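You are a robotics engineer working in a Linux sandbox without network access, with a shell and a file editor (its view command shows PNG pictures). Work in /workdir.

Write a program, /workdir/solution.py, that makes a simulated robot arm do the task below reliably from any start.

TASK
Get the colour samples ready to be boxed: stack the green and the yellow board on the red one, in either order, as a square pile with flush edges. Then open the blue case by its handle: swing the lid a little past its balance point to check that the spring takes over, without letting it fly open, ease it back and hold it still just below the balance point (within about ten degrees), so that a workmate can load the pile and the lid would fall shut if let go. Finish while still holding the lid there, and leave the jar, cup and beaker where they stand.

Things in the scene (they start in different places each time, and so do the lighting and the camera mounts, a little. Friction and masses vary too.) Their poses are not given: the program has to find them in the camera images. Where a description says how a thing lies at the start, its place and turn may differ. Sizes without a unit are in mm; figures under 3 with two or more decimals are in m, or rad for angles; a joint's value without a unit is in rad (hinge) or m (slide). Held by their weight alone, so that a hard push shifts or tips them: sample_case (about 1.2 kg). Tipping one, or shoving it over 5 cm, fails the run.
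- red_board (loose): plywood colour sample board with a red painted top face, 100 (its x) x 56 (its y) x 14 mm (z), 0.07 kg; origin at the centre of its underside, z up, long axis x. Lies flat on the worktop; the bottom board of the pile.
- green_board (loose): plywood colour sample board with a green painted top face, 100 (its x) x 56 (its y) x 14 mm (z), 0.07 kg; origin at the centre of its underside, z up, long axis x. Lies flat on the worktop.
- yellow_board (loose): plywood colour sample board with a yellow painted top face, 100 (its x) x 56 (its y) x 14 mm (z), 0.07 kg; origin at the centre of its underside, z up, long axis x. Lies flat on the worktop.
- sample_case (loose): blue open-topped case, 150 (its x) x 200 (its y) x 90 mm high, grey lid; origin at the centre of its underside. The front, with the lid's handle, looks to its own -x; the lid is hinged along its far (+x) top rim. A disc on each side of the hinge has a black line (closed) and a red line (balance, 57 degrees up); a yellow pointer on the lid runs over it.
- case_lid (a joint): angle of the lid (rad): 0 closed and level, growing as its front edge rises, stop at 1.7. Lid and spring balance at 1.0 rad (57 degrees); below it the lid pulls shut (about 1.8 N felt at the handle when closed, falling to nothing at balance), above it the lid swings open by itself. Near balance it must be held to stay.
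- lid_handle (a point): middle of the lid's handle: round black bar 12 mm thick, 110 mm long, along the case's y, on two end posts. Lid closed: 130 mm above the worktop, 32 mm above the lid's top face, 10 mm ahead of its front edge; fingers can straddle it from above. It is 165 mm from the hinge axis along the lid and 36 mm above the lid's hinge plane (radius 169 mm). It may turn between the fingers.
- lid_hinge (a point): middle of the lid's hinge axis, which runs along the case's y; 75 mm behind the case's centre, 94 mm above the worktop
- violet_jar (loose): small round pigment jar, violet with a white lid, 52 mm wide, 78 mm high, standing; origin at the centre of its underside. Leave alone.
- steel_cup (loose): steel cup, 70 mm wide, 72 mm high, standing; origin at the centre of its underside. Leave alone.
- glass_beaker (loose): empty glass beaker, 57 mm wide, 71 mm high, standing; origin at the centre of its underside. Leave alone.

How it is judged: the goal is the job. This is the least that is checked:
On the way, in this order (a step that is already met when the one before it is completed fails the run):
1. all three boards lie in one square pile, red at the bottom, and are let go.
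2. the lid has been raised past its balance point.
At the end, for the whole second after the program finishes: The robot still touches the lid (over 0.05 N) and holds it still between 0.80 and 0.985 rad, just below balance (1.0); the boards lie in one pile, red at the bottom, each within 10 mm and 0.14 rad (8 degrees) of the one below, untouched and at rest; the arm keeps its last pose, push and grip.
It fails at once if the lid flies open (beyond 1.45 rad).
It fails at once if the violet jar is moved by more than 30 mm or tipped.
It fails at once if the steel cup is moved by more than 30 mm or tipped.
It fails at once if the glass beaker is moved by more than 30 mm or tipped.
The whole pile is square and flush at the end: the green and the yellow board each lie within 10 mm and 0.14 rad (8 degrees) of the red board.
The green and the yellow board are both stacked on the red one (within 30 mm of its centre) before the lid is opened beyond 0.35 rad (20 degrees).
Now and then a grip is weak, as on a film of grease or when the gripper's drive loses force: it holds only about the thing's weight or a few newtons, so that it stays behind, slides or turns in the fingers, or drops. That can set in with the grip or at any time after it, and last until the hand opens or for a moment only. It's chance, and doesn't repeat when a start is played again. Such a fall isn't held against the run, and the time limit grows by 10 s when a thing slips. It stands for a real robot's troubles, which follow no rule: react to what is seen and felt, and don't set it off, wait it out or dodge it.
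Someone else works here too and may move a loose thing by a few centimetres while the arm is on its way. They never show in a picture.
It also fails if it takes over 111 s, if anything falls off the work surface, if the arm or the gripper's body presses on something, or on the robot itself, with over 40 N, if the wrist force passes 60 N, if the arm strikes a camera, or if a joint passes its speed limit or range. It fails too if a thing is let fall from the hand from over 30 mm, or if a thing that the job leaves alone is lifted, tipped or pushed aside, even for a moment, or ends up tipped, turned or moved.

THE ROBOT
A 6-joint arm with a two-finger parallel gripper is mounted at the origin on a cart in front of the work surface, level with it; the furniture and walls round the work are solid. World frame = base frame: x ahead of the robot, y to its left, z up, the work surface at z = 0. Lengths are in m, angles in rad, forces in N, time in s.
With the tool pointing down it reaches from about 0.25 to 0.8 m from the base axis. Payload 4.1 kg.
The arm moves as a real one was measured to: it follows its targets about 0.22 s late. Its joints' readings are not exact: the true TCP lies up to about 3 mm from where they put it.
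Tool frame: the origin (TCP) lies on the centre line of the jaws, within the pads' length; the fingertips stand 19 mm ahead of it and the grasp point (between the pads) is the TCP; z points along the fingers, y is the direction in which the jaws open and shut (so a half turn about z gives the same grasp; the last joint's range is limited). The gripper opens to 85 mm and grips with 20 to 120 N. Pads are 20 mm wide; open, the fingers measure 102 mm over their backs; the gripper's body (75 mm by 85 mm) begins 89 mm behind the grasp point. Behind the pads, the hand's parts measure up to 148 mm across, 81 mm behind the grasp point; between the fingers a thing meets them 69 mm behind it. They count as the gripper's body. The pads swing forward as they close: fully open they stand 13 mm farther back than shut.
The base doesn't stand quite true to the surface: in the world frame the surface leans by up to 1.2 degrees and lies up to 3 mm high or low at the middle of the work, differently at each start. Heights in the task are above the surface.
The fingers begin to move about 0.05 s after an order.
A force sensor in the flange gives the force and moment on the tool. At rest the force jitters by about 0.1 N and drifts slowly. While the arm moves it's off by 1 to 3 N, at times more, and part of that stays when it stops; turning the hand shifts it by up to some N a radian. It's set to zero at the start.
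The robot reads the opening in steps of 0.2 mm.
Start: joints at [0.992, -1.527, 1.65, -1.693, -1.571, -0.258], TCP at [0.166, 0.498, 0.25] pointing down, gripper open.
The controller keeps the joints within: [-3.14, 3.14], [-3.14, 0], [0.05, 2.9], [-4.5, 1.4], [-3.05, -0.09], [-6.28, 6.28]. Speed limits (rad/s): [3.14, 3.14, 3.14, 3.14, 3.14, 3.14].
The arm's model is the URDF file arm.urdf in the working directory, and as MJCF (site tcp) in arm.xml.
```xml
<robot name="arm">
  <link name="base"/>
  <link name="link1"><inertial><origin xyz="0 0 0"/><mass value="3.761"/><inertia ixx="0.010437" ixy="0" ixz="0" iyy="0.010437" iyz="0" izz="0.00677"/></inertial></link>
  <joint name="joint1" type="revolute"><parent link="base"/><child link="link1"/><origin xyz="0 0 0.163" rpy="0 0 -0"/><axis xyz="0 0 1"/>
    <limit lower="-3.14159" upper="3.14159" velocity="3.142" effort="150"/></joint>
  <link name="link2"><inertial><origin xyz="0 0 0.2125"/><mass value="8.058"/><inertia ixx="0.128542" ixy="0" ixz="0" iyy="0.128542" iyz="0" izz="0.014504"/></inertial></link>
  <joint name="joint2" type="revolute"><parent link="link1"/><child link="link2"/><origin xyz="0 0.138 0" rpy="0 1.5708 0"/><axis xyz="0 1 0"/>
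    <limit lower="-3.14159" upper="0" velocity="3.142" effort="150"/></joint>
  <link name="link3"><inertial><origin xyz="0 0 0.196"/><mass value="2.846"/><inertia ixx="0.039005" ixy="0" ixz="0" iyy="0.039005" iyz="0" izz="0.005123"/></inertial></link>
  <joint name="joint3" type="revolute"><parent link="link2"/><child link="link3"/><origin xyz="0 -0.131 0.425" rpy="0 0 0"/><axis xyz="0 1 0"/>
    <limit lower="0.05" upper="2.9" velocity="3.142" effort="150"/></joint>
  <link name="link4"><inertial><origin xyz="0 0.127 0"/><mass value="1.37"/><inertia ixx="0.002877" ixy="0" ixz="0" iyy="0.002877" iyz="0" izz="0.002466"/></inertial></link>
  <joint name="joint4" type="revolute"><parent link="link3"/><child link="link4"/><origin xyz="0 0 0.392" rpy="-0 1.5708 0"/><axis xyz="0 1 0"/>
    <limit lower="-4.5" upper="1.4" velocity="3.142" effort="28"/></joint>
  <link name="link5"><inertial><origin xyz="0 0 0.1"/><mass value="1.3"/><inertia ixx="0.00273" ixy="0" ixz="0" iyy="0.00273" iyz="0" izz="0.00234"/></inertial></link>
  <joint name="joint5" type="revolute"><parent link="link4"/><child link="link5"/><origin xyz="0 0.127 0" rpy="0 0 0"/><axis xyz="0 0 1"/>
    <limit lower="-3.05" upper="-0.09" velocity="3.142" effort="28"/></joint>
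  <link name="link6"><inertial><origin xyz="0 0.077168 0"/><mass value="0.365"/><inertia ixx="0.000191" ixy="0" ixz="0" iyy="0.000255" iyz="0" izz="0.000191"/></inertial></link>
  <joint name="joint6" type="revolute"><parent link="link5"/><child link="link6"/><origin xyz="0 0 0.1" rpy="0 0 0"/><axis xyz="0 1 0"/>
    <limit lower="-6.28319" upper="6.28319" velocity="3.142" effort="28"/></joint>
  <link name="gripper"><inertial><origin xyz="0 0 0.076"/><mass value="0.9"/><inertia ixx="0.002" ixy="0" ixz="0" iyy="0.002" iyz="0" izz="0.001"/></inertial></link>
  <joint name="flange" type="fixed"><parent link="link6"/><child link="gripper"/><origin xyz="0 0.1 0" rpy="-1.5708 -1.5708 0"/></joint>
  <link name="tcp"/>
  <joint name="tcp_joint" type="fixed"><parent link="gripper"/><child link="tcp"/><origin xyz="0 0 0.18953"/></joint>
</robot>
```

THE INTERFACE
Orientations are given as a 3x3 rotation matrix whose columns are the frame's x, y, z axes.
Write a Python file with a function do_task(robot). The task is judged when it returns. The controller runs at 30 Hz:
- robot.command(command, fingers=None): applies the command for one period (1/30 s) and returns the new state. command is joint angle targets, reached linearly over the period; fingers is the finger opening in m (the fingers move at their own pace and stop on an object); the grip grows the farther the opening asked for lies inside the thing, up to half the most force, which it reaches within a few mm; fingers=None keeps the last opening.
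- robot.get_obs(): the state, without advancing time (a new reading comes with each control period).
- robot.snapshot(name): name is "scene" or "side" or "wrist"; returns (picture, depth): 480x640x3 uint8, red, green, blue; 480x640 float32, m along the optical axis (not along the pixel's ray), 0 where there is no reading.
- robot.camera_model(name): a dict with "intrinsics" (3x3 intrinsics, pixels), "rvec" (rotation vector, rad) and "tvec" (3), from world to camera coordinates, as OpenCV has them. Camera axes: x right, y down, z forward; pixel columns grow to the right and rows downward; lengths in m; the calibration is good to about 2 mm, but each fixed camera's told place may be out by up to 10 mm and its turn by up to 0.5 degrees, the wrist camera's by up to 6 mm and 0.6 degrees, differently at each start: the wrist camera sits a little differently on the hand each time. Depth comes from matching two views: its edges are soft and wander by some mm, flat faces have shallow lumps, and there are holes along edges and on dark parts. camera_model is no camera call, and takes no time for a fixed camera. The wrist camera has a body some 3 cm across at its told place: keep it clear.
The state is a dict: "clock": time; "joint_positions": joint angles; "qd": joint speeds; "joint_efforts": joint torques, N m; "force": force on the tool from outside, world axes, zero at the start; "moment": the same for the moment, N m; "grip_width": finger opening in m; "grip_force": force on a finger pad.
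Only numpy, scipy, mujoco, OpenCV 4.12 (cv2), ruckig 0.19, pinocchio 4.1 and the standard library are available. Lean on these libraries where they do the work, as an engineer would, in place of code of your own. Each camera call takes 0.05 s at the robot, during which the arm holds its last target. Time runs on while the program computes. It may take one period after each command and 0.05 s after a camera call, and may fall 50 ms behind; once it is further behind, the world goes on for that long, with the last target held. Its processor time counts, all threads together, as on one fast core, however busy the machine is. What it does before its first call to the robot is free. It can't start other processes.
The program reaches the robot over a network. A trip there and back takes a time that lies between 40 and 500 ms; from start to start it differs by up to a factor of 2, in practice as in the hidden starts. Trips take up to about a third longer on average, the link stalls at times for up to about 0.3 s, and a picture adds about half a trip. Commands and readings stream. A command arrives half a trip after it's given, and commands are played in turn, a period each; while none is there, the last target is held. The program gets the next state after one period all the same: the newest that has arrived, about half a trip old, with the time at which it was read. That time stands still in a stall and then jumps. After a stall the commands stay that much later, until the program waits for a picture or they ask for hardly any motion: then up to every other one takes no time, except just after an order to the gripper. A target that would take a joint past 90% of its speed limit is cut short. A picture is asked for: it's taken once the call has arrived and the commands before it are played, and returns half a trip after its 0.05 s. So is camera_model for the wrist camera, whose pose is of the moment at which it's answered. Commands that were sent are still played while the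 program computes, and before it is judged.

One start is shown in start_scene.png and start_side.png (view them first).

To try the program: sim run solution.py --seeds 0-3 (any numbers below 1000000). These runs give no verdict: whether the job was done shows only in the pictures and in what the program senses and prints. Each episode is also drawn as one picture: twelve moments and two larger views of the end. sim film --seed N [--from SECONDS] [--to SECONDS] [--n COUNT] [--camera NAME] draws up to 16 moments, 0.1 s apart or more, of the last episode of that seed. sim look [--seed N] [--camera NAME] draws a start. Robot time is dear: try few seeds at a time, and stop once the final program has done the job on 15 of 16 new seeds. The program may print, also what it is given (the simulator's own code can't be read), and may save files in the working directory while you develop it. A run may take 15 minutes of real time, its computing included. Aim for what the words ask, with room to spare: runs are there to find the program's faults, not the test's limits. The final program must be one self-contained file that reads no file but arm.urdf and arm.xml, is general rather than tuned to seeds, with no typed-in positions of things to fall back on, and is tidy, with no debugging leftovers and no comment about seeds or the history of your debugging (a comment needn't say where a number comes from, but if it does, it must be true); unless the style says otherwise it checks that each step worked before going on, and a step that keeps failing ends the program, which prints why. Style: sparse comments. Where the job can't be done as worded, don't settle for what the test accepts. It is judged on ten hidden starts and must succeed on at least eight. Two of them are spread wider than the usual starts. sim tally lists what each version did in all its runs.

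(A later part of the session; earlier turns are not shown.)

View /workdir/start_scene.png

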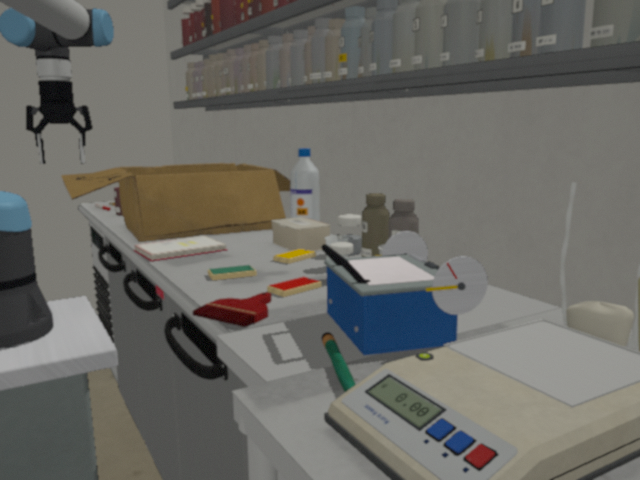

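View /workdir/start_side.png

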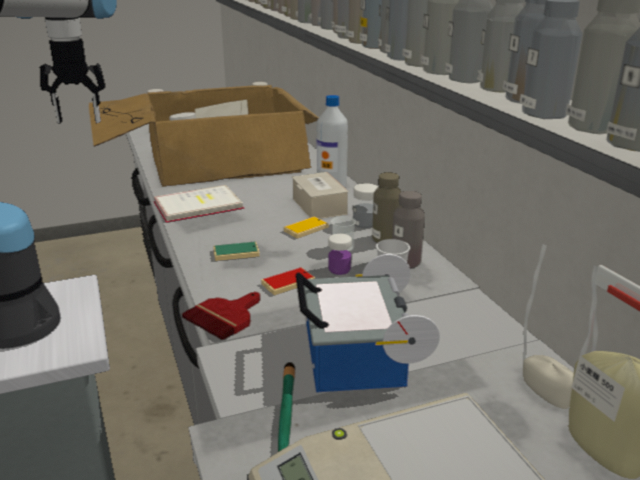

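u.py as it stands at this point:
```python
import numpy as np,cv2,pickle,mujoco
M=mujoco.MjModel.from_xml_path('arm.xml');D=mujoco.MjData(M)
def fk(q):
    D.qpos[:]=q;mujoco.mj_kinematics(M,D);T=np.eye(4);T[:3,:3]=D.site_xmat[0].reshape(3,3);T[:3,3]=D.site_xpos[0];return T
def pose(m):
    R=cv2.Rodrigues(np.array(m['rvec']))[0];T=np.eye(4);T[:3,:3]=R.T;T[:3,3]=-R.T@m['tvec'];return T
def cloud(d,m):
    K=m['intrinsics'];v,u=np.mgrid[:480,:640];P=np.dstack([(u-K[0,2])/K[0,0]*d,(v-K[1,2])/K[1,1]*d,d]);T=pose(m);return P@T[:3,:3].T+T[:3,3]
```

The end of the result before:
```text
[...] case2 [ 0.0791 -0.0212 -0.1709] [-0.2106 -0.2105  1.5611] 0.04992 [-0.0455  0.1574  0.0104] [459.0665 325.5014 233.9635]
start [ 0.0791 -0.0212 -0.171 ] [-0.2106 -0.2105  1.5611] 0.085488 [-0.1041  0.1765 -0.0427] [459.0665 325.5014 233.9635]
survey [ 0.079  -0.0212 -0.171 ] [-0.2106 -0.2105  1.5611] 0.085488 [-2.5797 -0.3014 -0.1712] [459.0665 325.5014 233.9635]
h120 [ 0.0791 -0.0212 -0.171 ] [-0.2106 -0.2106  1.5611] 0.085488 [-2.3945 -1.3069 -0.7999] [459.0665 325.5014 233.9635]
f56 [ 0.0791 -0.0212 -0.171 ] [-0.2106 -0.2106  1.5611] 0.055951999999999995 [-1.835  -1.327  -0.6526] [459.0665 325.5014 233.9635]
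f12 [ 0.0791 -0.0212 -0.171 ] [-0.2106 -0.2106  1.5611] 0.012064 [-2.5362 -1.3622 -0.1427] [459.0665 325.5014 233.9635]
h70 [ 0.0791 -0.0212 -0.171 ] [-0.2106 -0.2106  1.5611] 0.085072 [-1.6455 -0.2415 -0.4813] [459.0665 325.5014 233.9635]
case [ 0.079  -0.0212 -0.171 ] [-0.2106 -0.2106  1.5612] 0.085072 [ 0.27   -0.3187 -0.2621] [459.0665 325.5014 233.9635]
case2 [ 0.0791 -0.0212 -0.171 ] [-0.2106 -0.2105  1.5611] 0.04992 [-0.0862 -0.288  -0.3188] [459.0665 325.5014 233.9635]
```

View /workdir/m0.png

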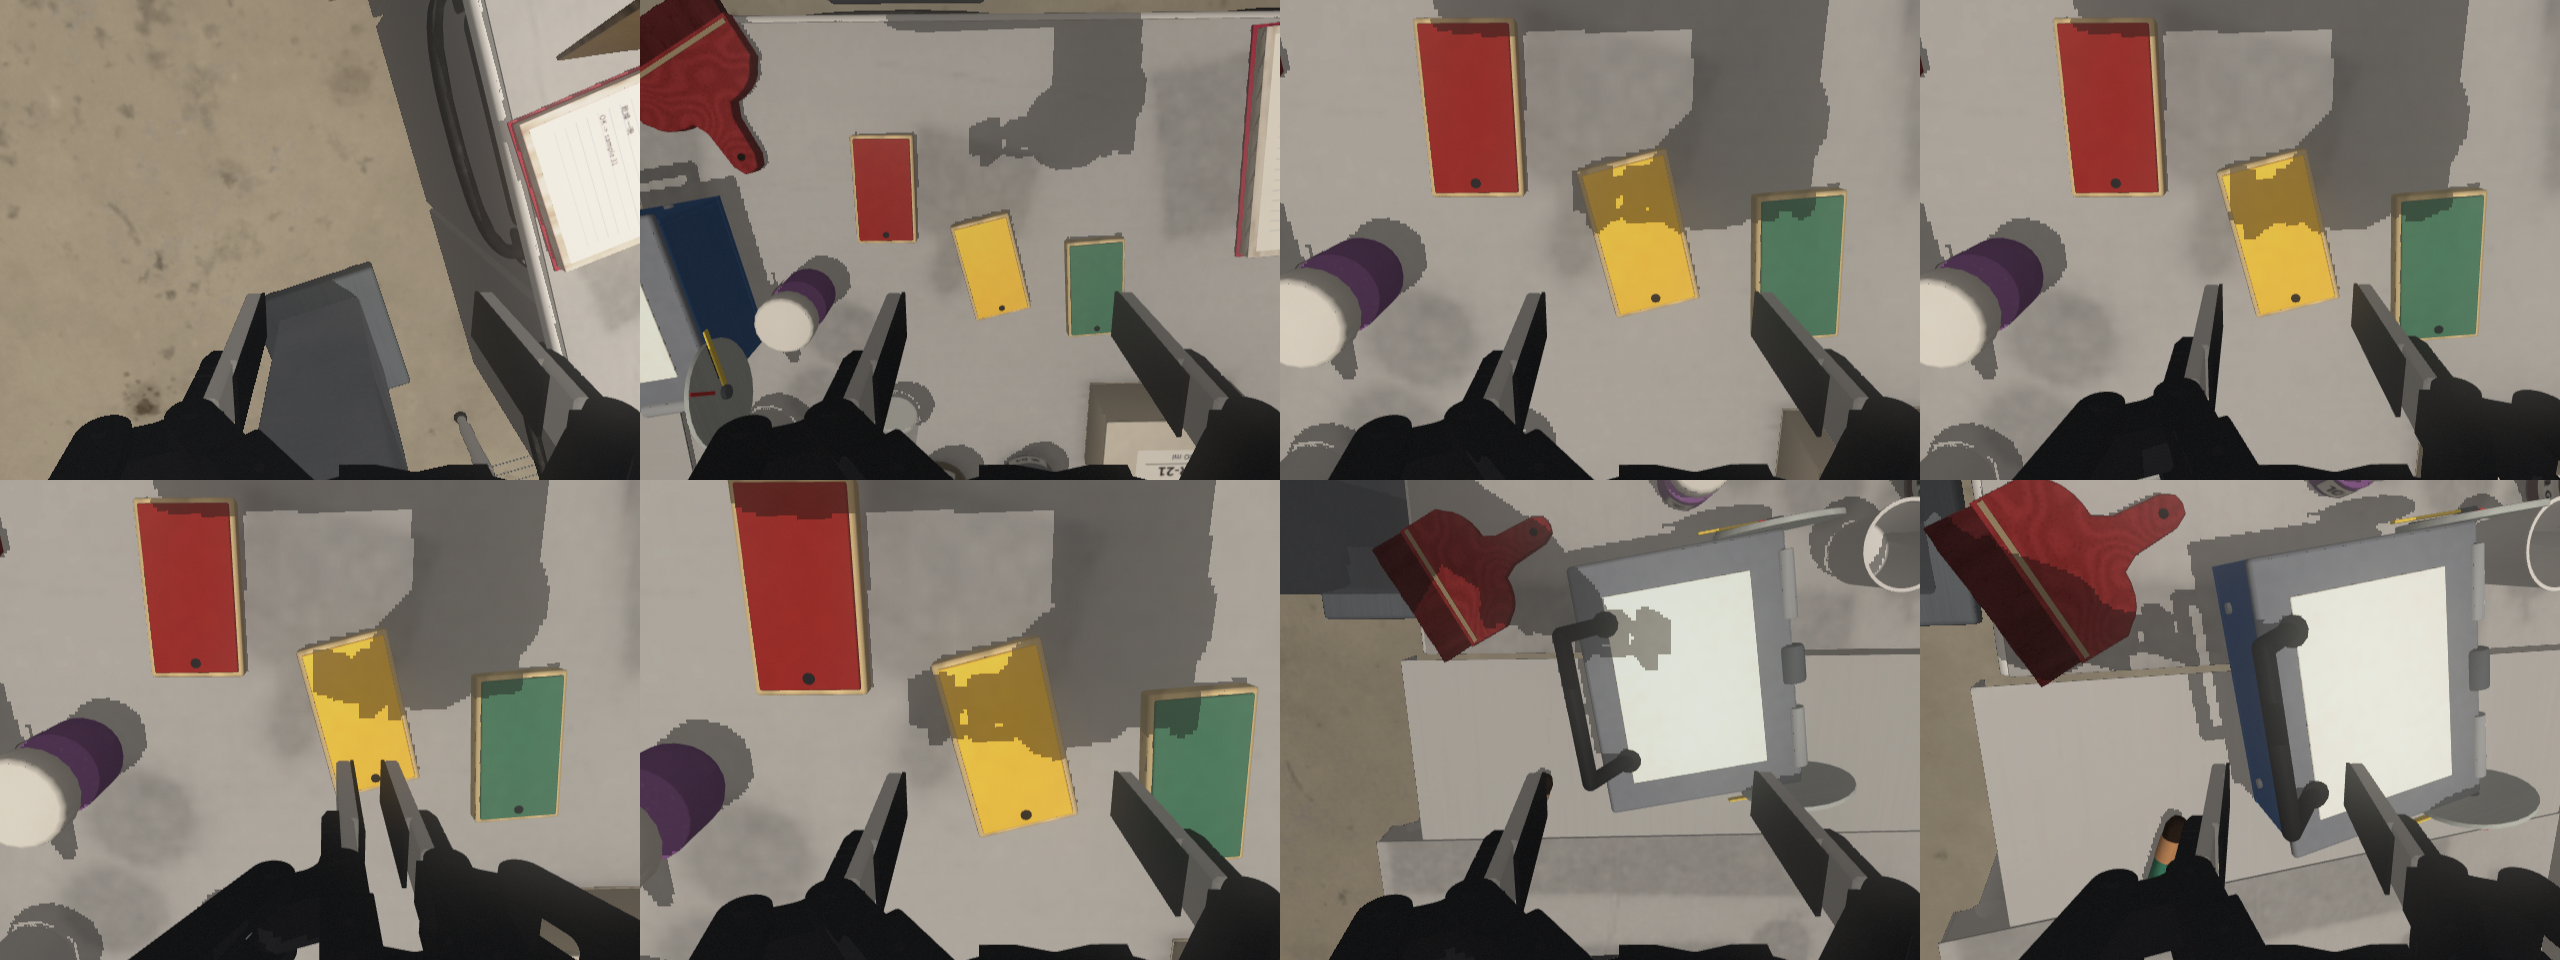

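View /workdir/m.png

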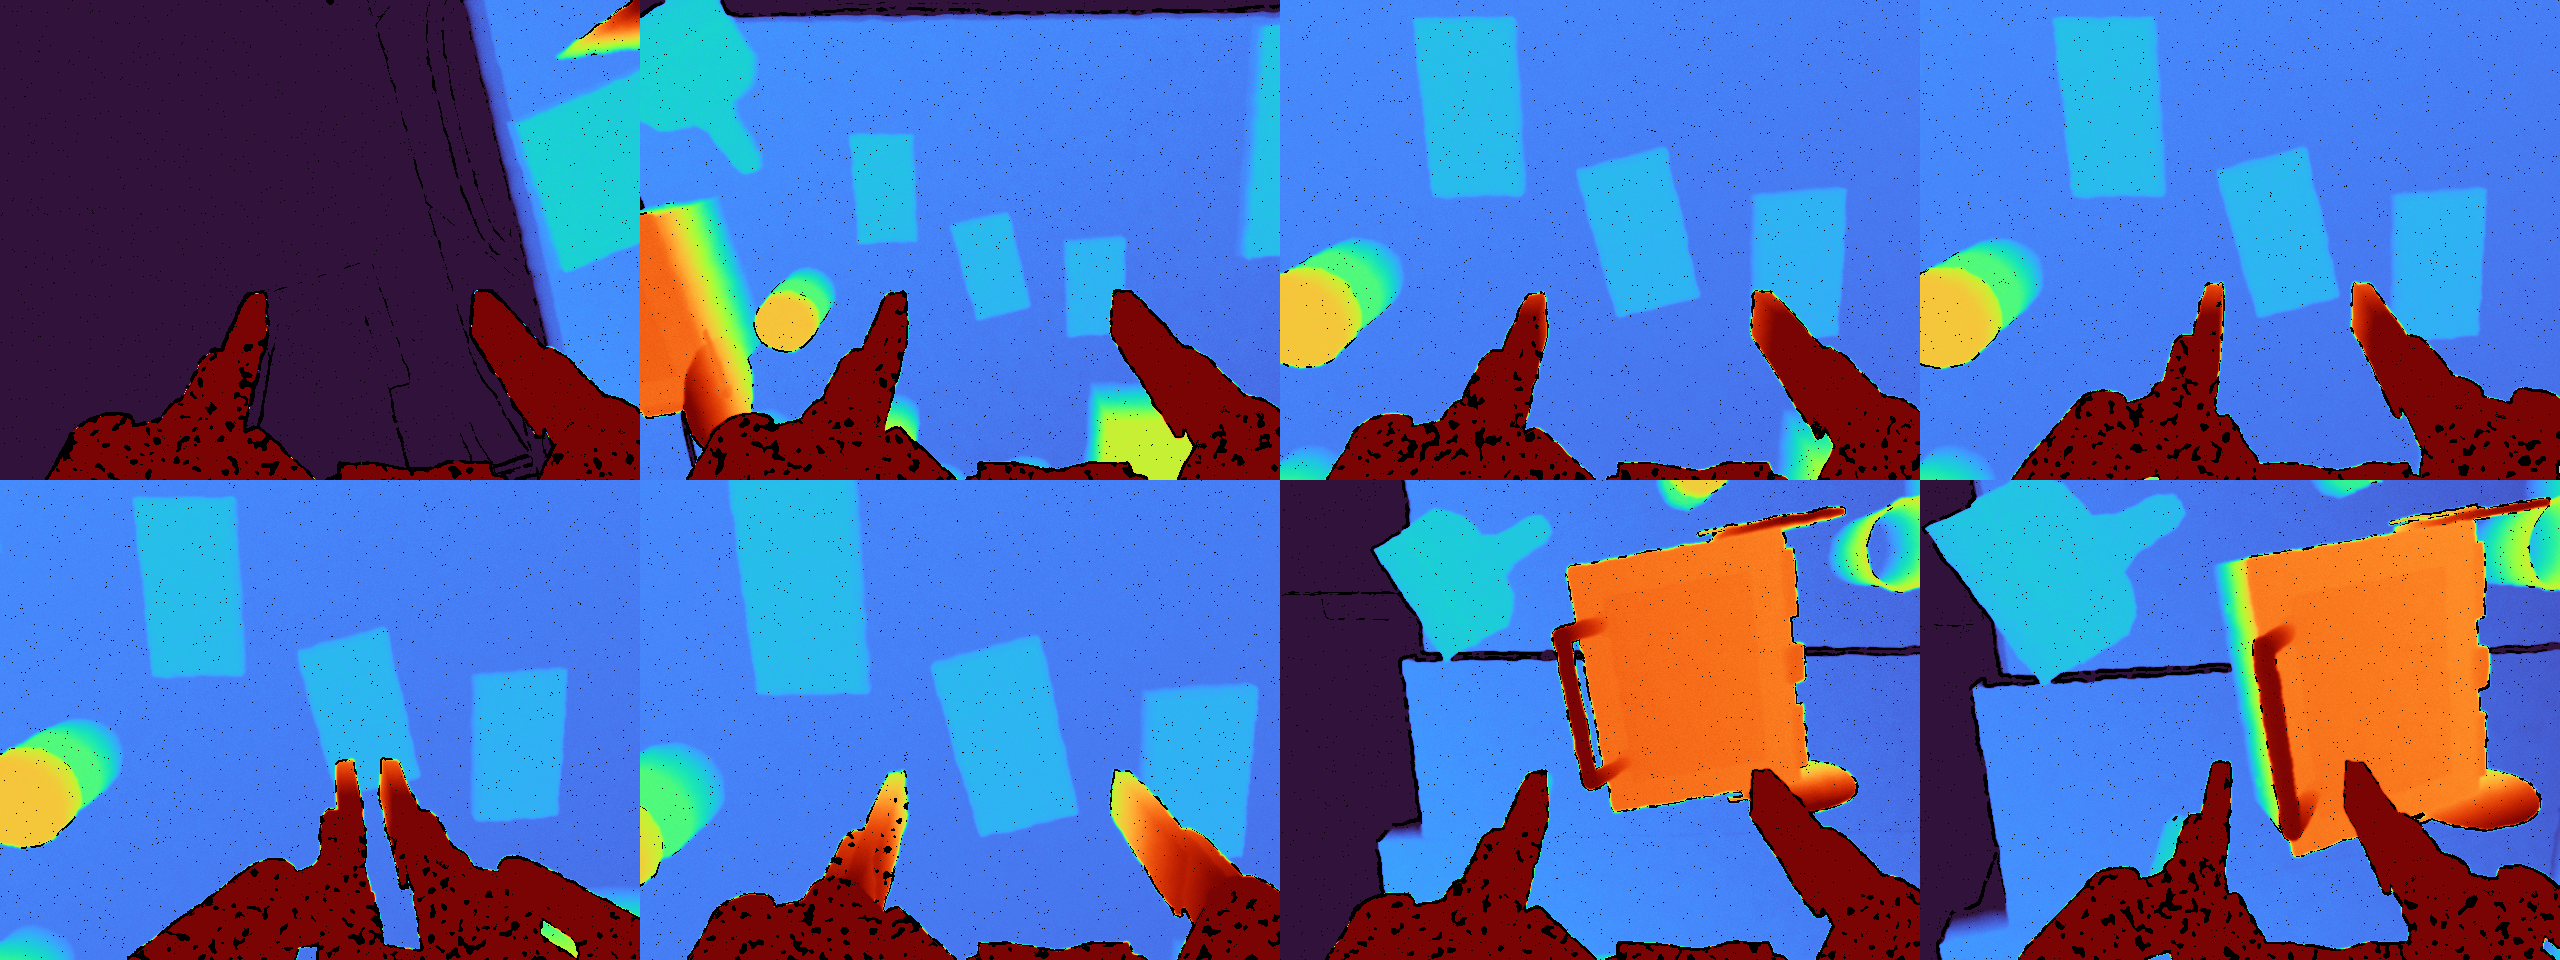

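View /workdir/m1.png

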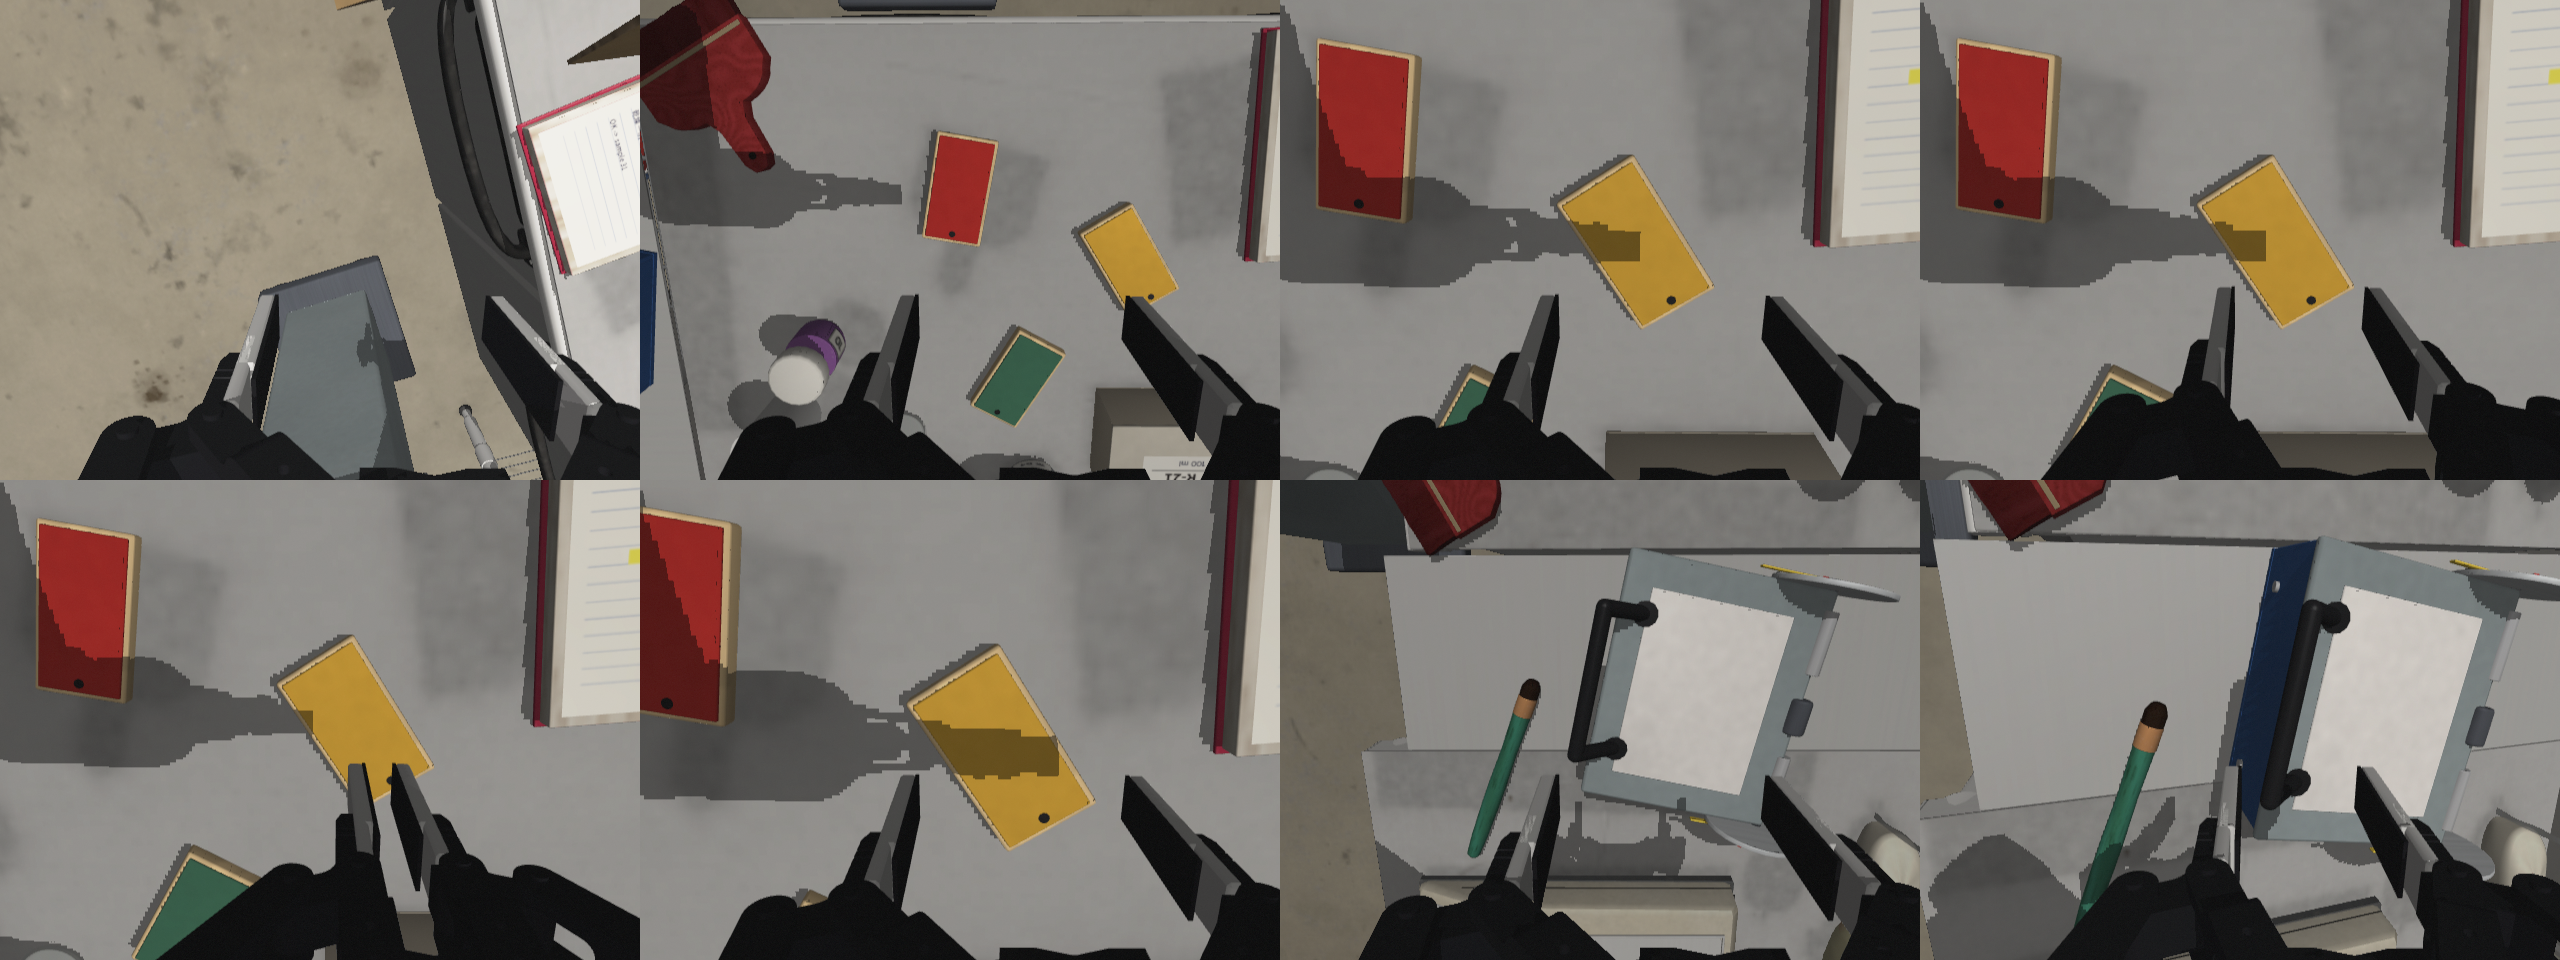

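```bash
cd /workdir; cat > a1.py <<'E'
from u import *
import glob
np.set_printoptions(precision=4,suppress=True,linewidth=150)
rows=[]
for j,f in enumerate(sorted(glob.glob('d/p1_*'))):
  out,log=pickle.load(open(f,'rb'))
  r=[]
  for tag,im,d,m,o in out[2:]:
    T=fk(o['joint_positions']);W=cloud(d,m);P=(W-T[:3,3])@T[:3,:3]
    if tag in('survey','h120','h70','case'):
      k=(d>0)&(abs(W[...,2])<.012);Q=W[k][::20]
      s=np.ones(len(Q),bool)
      for th in(.006,.003,.002,.002):
        A=np.c_[Q[:,0]-.55,Q[:,1]-.1,np.ones(len(Q))];c=np.linalg.lstsq(A[s],Q[s,2],rcond=None)[0];e=Q[:,2]-A@c;s=abs(e)<th
      h=W[...,2]-(c[0]*(W[...,0]-.55)+c[1]*(W[...,1]-.1)+c[2])
      hsv=cv2.cvtColor(im,cv2.COLOR_RGB2HSV)
      ky=(abs(hsv[...,0].astype(int)-21)<5)&(hsv[...,1]>150)&(d>0)
      kl=(abs(h-.098)<.005)&(d>0)
      print(j,tag,c,e[s].std(),'yellow h',np.median(h[ky]),np.median(hsv[ky],0),'lid',np.median(h[kl]))
    if tag in('h120','f56','f12'):
      k=(d>0)&(P[...,2]<.04);Q=P[k]
      a=np.zeros((400,800,3),np.uint8)
      for p,c in zip(Q,im[k]):
        y=int(100-p[2]*-3000*-1*-1*-1) if 0 else int(300+p[2]*3000)
        x=int(200+p[1]*3000)
        if 0<=y<400:
          if 0<=x<400:a[y,x]=(255,255,255)
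          x=int((500 if p[1]<0 else 700)+p[0]*3000)
          if 400<=x<800:a[y,x]=(0,255,255)
      for z in(0,.019):cv2.line(a,(0,int(300+z*3000)),(800,int(300+z*3000)),(0,0,255))
      for y in(-1,1):
        x=int(200+y*o['grip_width']/2*3000);cv2.line(a,(x,0),(x,400),(0,0,255))
      for x in(470,530,670,730):cv2.line(a,(x,0),(x,400),(0,0,255))
      r.append(a)
  rows.append(np.hstack(r))
cv2.imwrite('m.png',np.vstack(rows))
out,log=pickle.load(open(sorted(glob.glob('d/p1_*'))[0],'rb'))
for q,o in log[60:100:2]:print(o['clock'],abs(q-o['joint_positions']).max().round(5),o['force'])
E
python a1.py 2>/dev/null
```

View /workdir/m.png

```text
0 survey [-0.0113 -0.0091  0.0057] 0.0007984918442691532 yellow h 0.014143197280379913 [ 22. 175. 217.] lid 0.0980697981388518
0 h120 [-0.011  -0.0092  0.0052] 0.0006918172795171323 yellow h 0.014136100908442143 [ 21. 175. 224.] lid 0.09914589283686431
0 h70 [-0.0108 -0.0092  0.005 ] 0.0006613509550400563 yellow h 0.014124794127313971 [ 21. 175. 219.] lid 0.09812272761295152
0 case [-0.0203 -0.0101  0.0022] 0.0008289844795655793 yellow h 0.08618800505132242 [ 23. 159. 204.] lid 0.09879528105184043
1 survey [0.006  0.0133 0.0021] 0.0008024423762333113 yellow h 0.014138059073062158 [ 20. 184. 185.] lid 0.09954163903332128
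1 h120 [0.0076 0.0138 0.0028] 0.0006860175199811958 yellow h 0.014217061508865262 [ 20. 184. 179.] lid 0.09919063875169719
1 h70 [0.0075 0.0138 0.0029] 0.0006732036279563199 yellow h 0.01421383338303481 [ 20. 184. 180.] lid 0.09794319470173839
1 case [ 0.0062  0.0072 -0.0003] 0.0008203437452583511 yellow h 0.0877109716984821 [ 24. 176. 151.] lid 0.09931065662861556
2 survey [ 0.0253 -0.0041  0.0036] 0.0007956081705045883 yellow h 0.014191878721814832 [ 22. 179. 227.] lid 0.09856787654808499
2 h120 [ 0.0267 -0.0035  0.005 ] 0.0006959036237399269 yellow h 0.01418020832323626 [ 21. 174. 119.] lid 0.09847425769824572
2 h70 [ 0.0268 -0.0034  0.005 ] 0.0006727049055324074 yellow h 0.014187023487884233 [ 21. 174. 128.] lid 0.09831917589957068
2 case [ 0.0127 -0.0042 -0.0015] 0.0008236965260816955 yellow h 0.08855375642340532 [ 23. 175. 190.] lid 0.09928371927639977
3.5833 0.73092 [ 0.6376  4.478  -2.2012]
3.65 0.65054 [ 1.1413  5.3343 -1.7266]
3.7167 0.56796 [ 1.3542  5.3621 -0.0928]
3.775 0.49785 [ 1.6015  6.0571 -0.1672]
3.8417 0.41528 [ 0.6951  6.2065 -0.1839]
3.9167 0.32626 [-0.3465  6.4913 -1.4485]
3.95 0.29069 [-0.9191  5.4439 -2.4301]
4.0167 0.22192 [ 0.1692  6.5621 -0.6221]
4.1083 0.14475 [ 1.6482  6.4869 -0.2747]
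4.175 0.10231 [0.6026 6.1917 0.2649]
4.25 0.06606 [ 0.0497  5.7465 -0.2826]
4.3167 0.04252 [ 0.6464  6.3582 -0.0798]
4.3833 0.02608 [-0.1492  7.1224 -0.0889]
4.4333 0.01763 [-0.0642  6.1768 -0.1195]
4.5167 0.00891 [ 0.3643  6.3471 -0.1668]
4.5667 0.00585 [ 0.1838  6.7799 -0.3415]
4.6333 0.0033 [ 0.2182  6.7897 -0.1223]
5.425 0.00029 [-0.1482  6.748   0.0859]
5.5 0.00223 [-0.1045  6.6182  0.2508]
5.5583 0.00698 [-0.017   6.698   0.2868]
```

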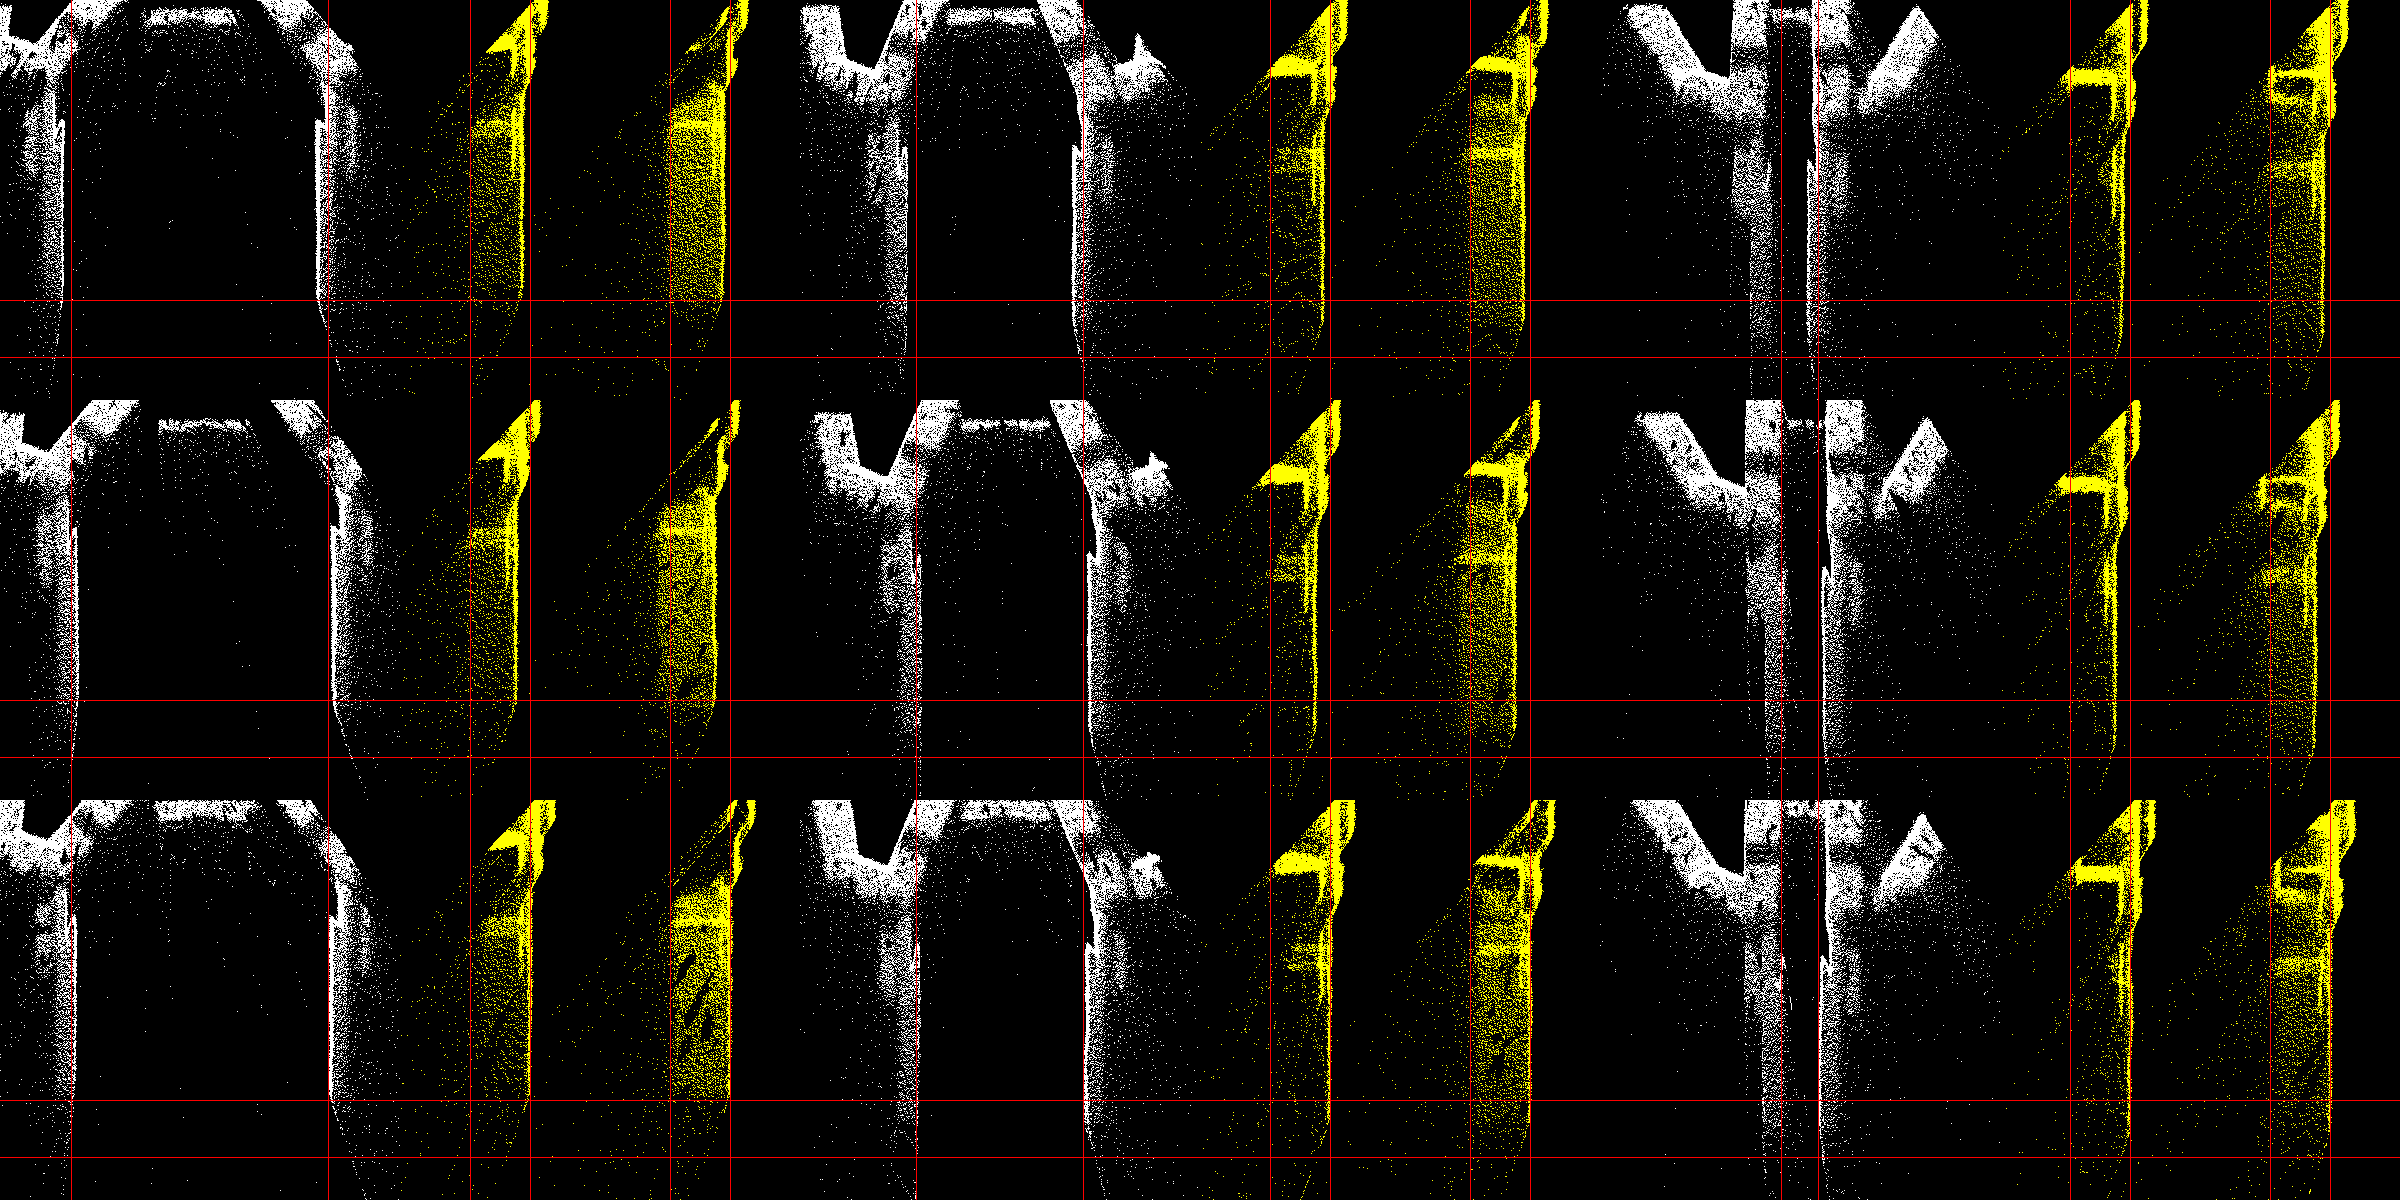

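```bash
cd /workdir; cat > a2.py <<'E'
from u import *
import glob
np.set_printoptions(precision=2,suppress=True,linewidth=170)
crops=[]
for j,f in enumerate(sorted(glob.glob('d/p1_*'))):
  out,log=pickle.load(open(f,'rb'))
  for tag,im,d,m,o in out[2:]:
    T=fk(o['joint_positions']);W=cloud(d,m);P=(W-T[:3,3])@T[:3,:3];X=np.linalg.inv(T)@pose(m);K=m['intrinsics'];w=o['grip_width']
    if w<.05: continue
    g=im.astype(np.float32).mean(2)
    hand=(d>0)&(P[...,2]<.025)&(abs(P[...,0])<.03)
    xs=[];ys=[];edges=[];tops=[]
    for s in(-1,1):
      f_=hand&(P[...,1]*s>.02)
      Q=P[f_&(P[...,2]>-.04)&(P[...,2]<-.008)]
      x0=np.percentile(Q[:,0],85);xs.append(np.median(Q[Q[:,0]>x0-.0015,0]))
      ys.append(np.median(Q[Q[:,0]<x0-.004,1]) if s>0 or w>.07 else np.nan)
      tops.append(np.where(f_.sum(1)>5)[0][0])
    rows=np.arange(max(tops)+6,max(tops)+30)
    for s in(-1,1):
      f_=hand&(P[...,1]*s>.02);e=[]
      for v in rows:
        us=np.where(f_[v])[0];u0=us.max() if s<0 else us.min()
        uu=np.arange(u0-6,u0+7);gr=-s*np.diff(g[v,uu]);i=np.argmax(gr[1:-1])+1;ww=np.maximum(gr[i-1:i+2],0)
        e.append(uu[i]+.5+(ww[2]-ww[0])/ww.sum())
      edges.append(np.array(e))
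    Z=K[0,0]*w/(edges[1]-edges[0]);C=np.c_[((edges[0]+edges[1])/2-K[0,2])/K[0,0]*Z,(rows-K[1,2])/K[1,1]*Z,Z]@X[:3,:3].T+X[:3,3]
    print(j,tag,'xs',np.array(xs)*1e3,'ys',np.array(ys)*1e3,np.mean(ys).round(4),(np.diff(ys)-w)*1e3,'tip',np.median(C,0)*1e3,C[:,2].std().round(4),tops)
    if tag=='survey':
      crops.append(cv2.resize(im[270:400,200:560,::-1],None,fx=4,fy=4,interpolation=cv2.INTER_NEAREST))
    if tag in('survey','h70'):
      hsv=cv2.cvtColor(im,cv2.COLOR_RGB2HSV).astype(int)
      for n,h0,dh,s0 in(('r',0,7,130),('y',22,6,140),('g',72,15,50)):
        k=((abs((hsv[...,0]-h0+90)%180-90)<dh)&(hsv[...,1]>s0)).astype(np.uint8)
        for c in cv2.findContours(k,cv2.RETR_EXTERNAL,cv2.CHAIN_APPROX_NONE)[0]:
          if cv2.contourArea(c)<2000:continue
          mk=cv2.drawContours(np.zeros_like(k),[c],0,1,-1)>0
          Q=W[mk&(d>0)&(W[...,2]<.03)];print('    ',n,np.array(cv2.minAreaRect((Q[:,:2]*1e3).astype(np.float32))[1]),np.percentile(hsv[mk],[5,50,95],axis=0).T.ravel())
cv2.imwrite('m.png',np.vstack(crops))
E
python a2.py
```

View /workdir/m.png

```text
0 start xs [7.29 7.64] ys [-45.97  39.43] -0.0033 [-0.09] tip [-2.51 -3.21  3.45] 0.0001 [np.int64(295), np.int64(292)]
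0 survey xs [7.42 7.74] ys [-45.77  39.52] -0.0031 [-0.2] tip [-1.23 -3.22  3.47] 0.0033 [np.int64(294), np.int64(293)]
     r [93.74 50.32] [  1.   2.   2. 161. 173. 181. 137. 141. 144.]
     r [190.63 135.28] [  0.   0. 179. 145. 171. 178.  58. 110. 122.]
     y [95.06 49.72] [ 21.  21.  22. 171. 175. 178. 213. 217. 218.]
     g [93.47 49.56] [ 67.  68.  69.  71.  77.  81. 111. 114. 117.]
0 h120 xs [7.27 7.6 ] ys [-45.89  39.4 ] -0.0032 [-0.19] tip [-2.38 -3.46  5.19] 0.001 [np.int64(294), np.int64(292)]
0 f56 xs [7.45 7.6 ] ys [  nan 24.77] nan [nan] tip [-2.02 -3.23 12.16] 0.0001 [np.int64(285), np.int64(284)]
0 h70 xs [7.33 7.56] ys [-45.73  39.36] -0.0032 [0.03] tip [-1.29 -3.2   3.62] 0.0001 [np.int64(290), np.int64(292)]
     r [93.45 50.72] [  1.   1.   3. 162. 184. 188.  92. 151. 153.]
     y [94.69 49.93] [ 20.  21.  23. 165. 175. 179. 145. 214. 230.]
     g [94.94 54.5 ] [ 67.  70.  71.  66.  86.  91.  80. 122. 124.]
0 case xs [7.35 7.62] ys [-45.54  39.34] -0.0031 [-0.2] tip [-3.68 -3.18  3.88] 0.0015 [np.int64(294), np.int64(292)]
1 start xs [5.27 4.62] ys [-41.1   44.59] 0.0017 [0.2] tip [-4.56  1.98  4.88] 0.0001 [np.int64(296), np.int64(298)]
1 survey xs [5.08 4.62] ys [-41.12  44.53] 0.0017 [0.16] tip [-4.09  1.96  4.86] 0.0001 [np.int64(296), np.int64(297)]
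     r [49.95 94.57] [  1.   1.   2. 190. 193. 195. 147. 151. 154.]
     r [111.91 144.59] [  0.   0. 179. 136. 167. 177.  32.  60. 114.]
     y [96.03 50.15] [ 20.  20.  21. 182. 184. 186. 177. 185. 193.]
     g [53.17 96.96] [ 73.  74.  75.  97. 101. 104.  88.  91.  93.]
1 h120 xs [5.16 4.68] ys [-41.12  44.59] 0.0017 [0.22] tip [-3.68  1.98  4.88] 0.0001 [np.int64(295), np.int64(296)]
1 f56 xs [4.85 4.71] ys [  nan 29.88] nan [nan] tip [-4.07  1.97 13.59] 0.0002 [np.int64(288), np.int64(288)]
1 h70 xs [5.26 4.59] ys [-40.97  44.36] 0.0017 [0.26] tip [-2.84  1.98  5.02] 0.0033 [np.int64(295), np.int64(296)]
     r [40.82 94.29] [  0.     1.     2.   178.   188.   194.    82.15  85.   149.  ]
     y [95.02 50.34] [ 20.  20.  21. 177. 184. 185. 100. 180. 185.]
1 case xs [5.19 4.69] ys [-40.88  44.3 ] 0.0017 [0.11] tip [-4.22  1.97  5.02] 0.0017 [np.int64(295), np.int64(297)]
2 start xs [9.88 9.85] ys [-41.62  43.7 ] 0.001 [-0.17] tip [0.79 0.92 1.93] 0.0015 [np.int64(289), np.int64(288)]
2 survey xs [9.85 9.71] ys [-41.58  43.69] 0.0011 [-0.22] tip [0.79 0.9  1.92] 0.0006 [np.int64(289), np.int64(288)]
     r [95.59 50.46] [  1.   1.   1. 185. 188. 189. 164. 169. 175.]
     r [107.36 147.44] [  0.   0. 179. 151. 168. 174.  64. 121. 136.]
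     y [95.17 50.58] [ 21.  22.  23. 177. 179. 181. 220. 227. 233.]
     g [93.65 50.11] [ 73.  74.  75.  95.  98. 101. 110. 125. 128.]
2 h120 xs [9.88 9.84] ys [-41.74  43.78] 0.001 [0.03] tip [1.24 0.91 1.94] 0.0001 [np.int64(288), np.int64(288)]
2 f56 xs [9.8  9.91] ys [  nan 29.16] nan [nan] tip [ 1.09  0.84 10.51] 0.0024 [np.int64(281), np.int64(280)]
2 h70 xs [9.8  9.79] ys [-41.34  43.44] 0.0011 [-0.29] tip [1.18 0.9  2.06] 0.0006 [np.int64(288), np.int64(287)]
     r [185.04  16.86] [174. 174. 175. 156. 176. 182.  84. 149. 189.]
     y [94.6  50.19] [ 21.  21.  21. 171. 174. 177. 124. 128. 130.]
     g [50.86 49.78] [ 74.  74.  75.  95.  98. 100. 126. 142. 145.]
2 case xs [9.81 9.79] ys [-41.49  43.53] 0.001 [-0.05] tip [3.13 0.89 2.07] 0.0034 [np.int64(289), np.int64(287)]
```

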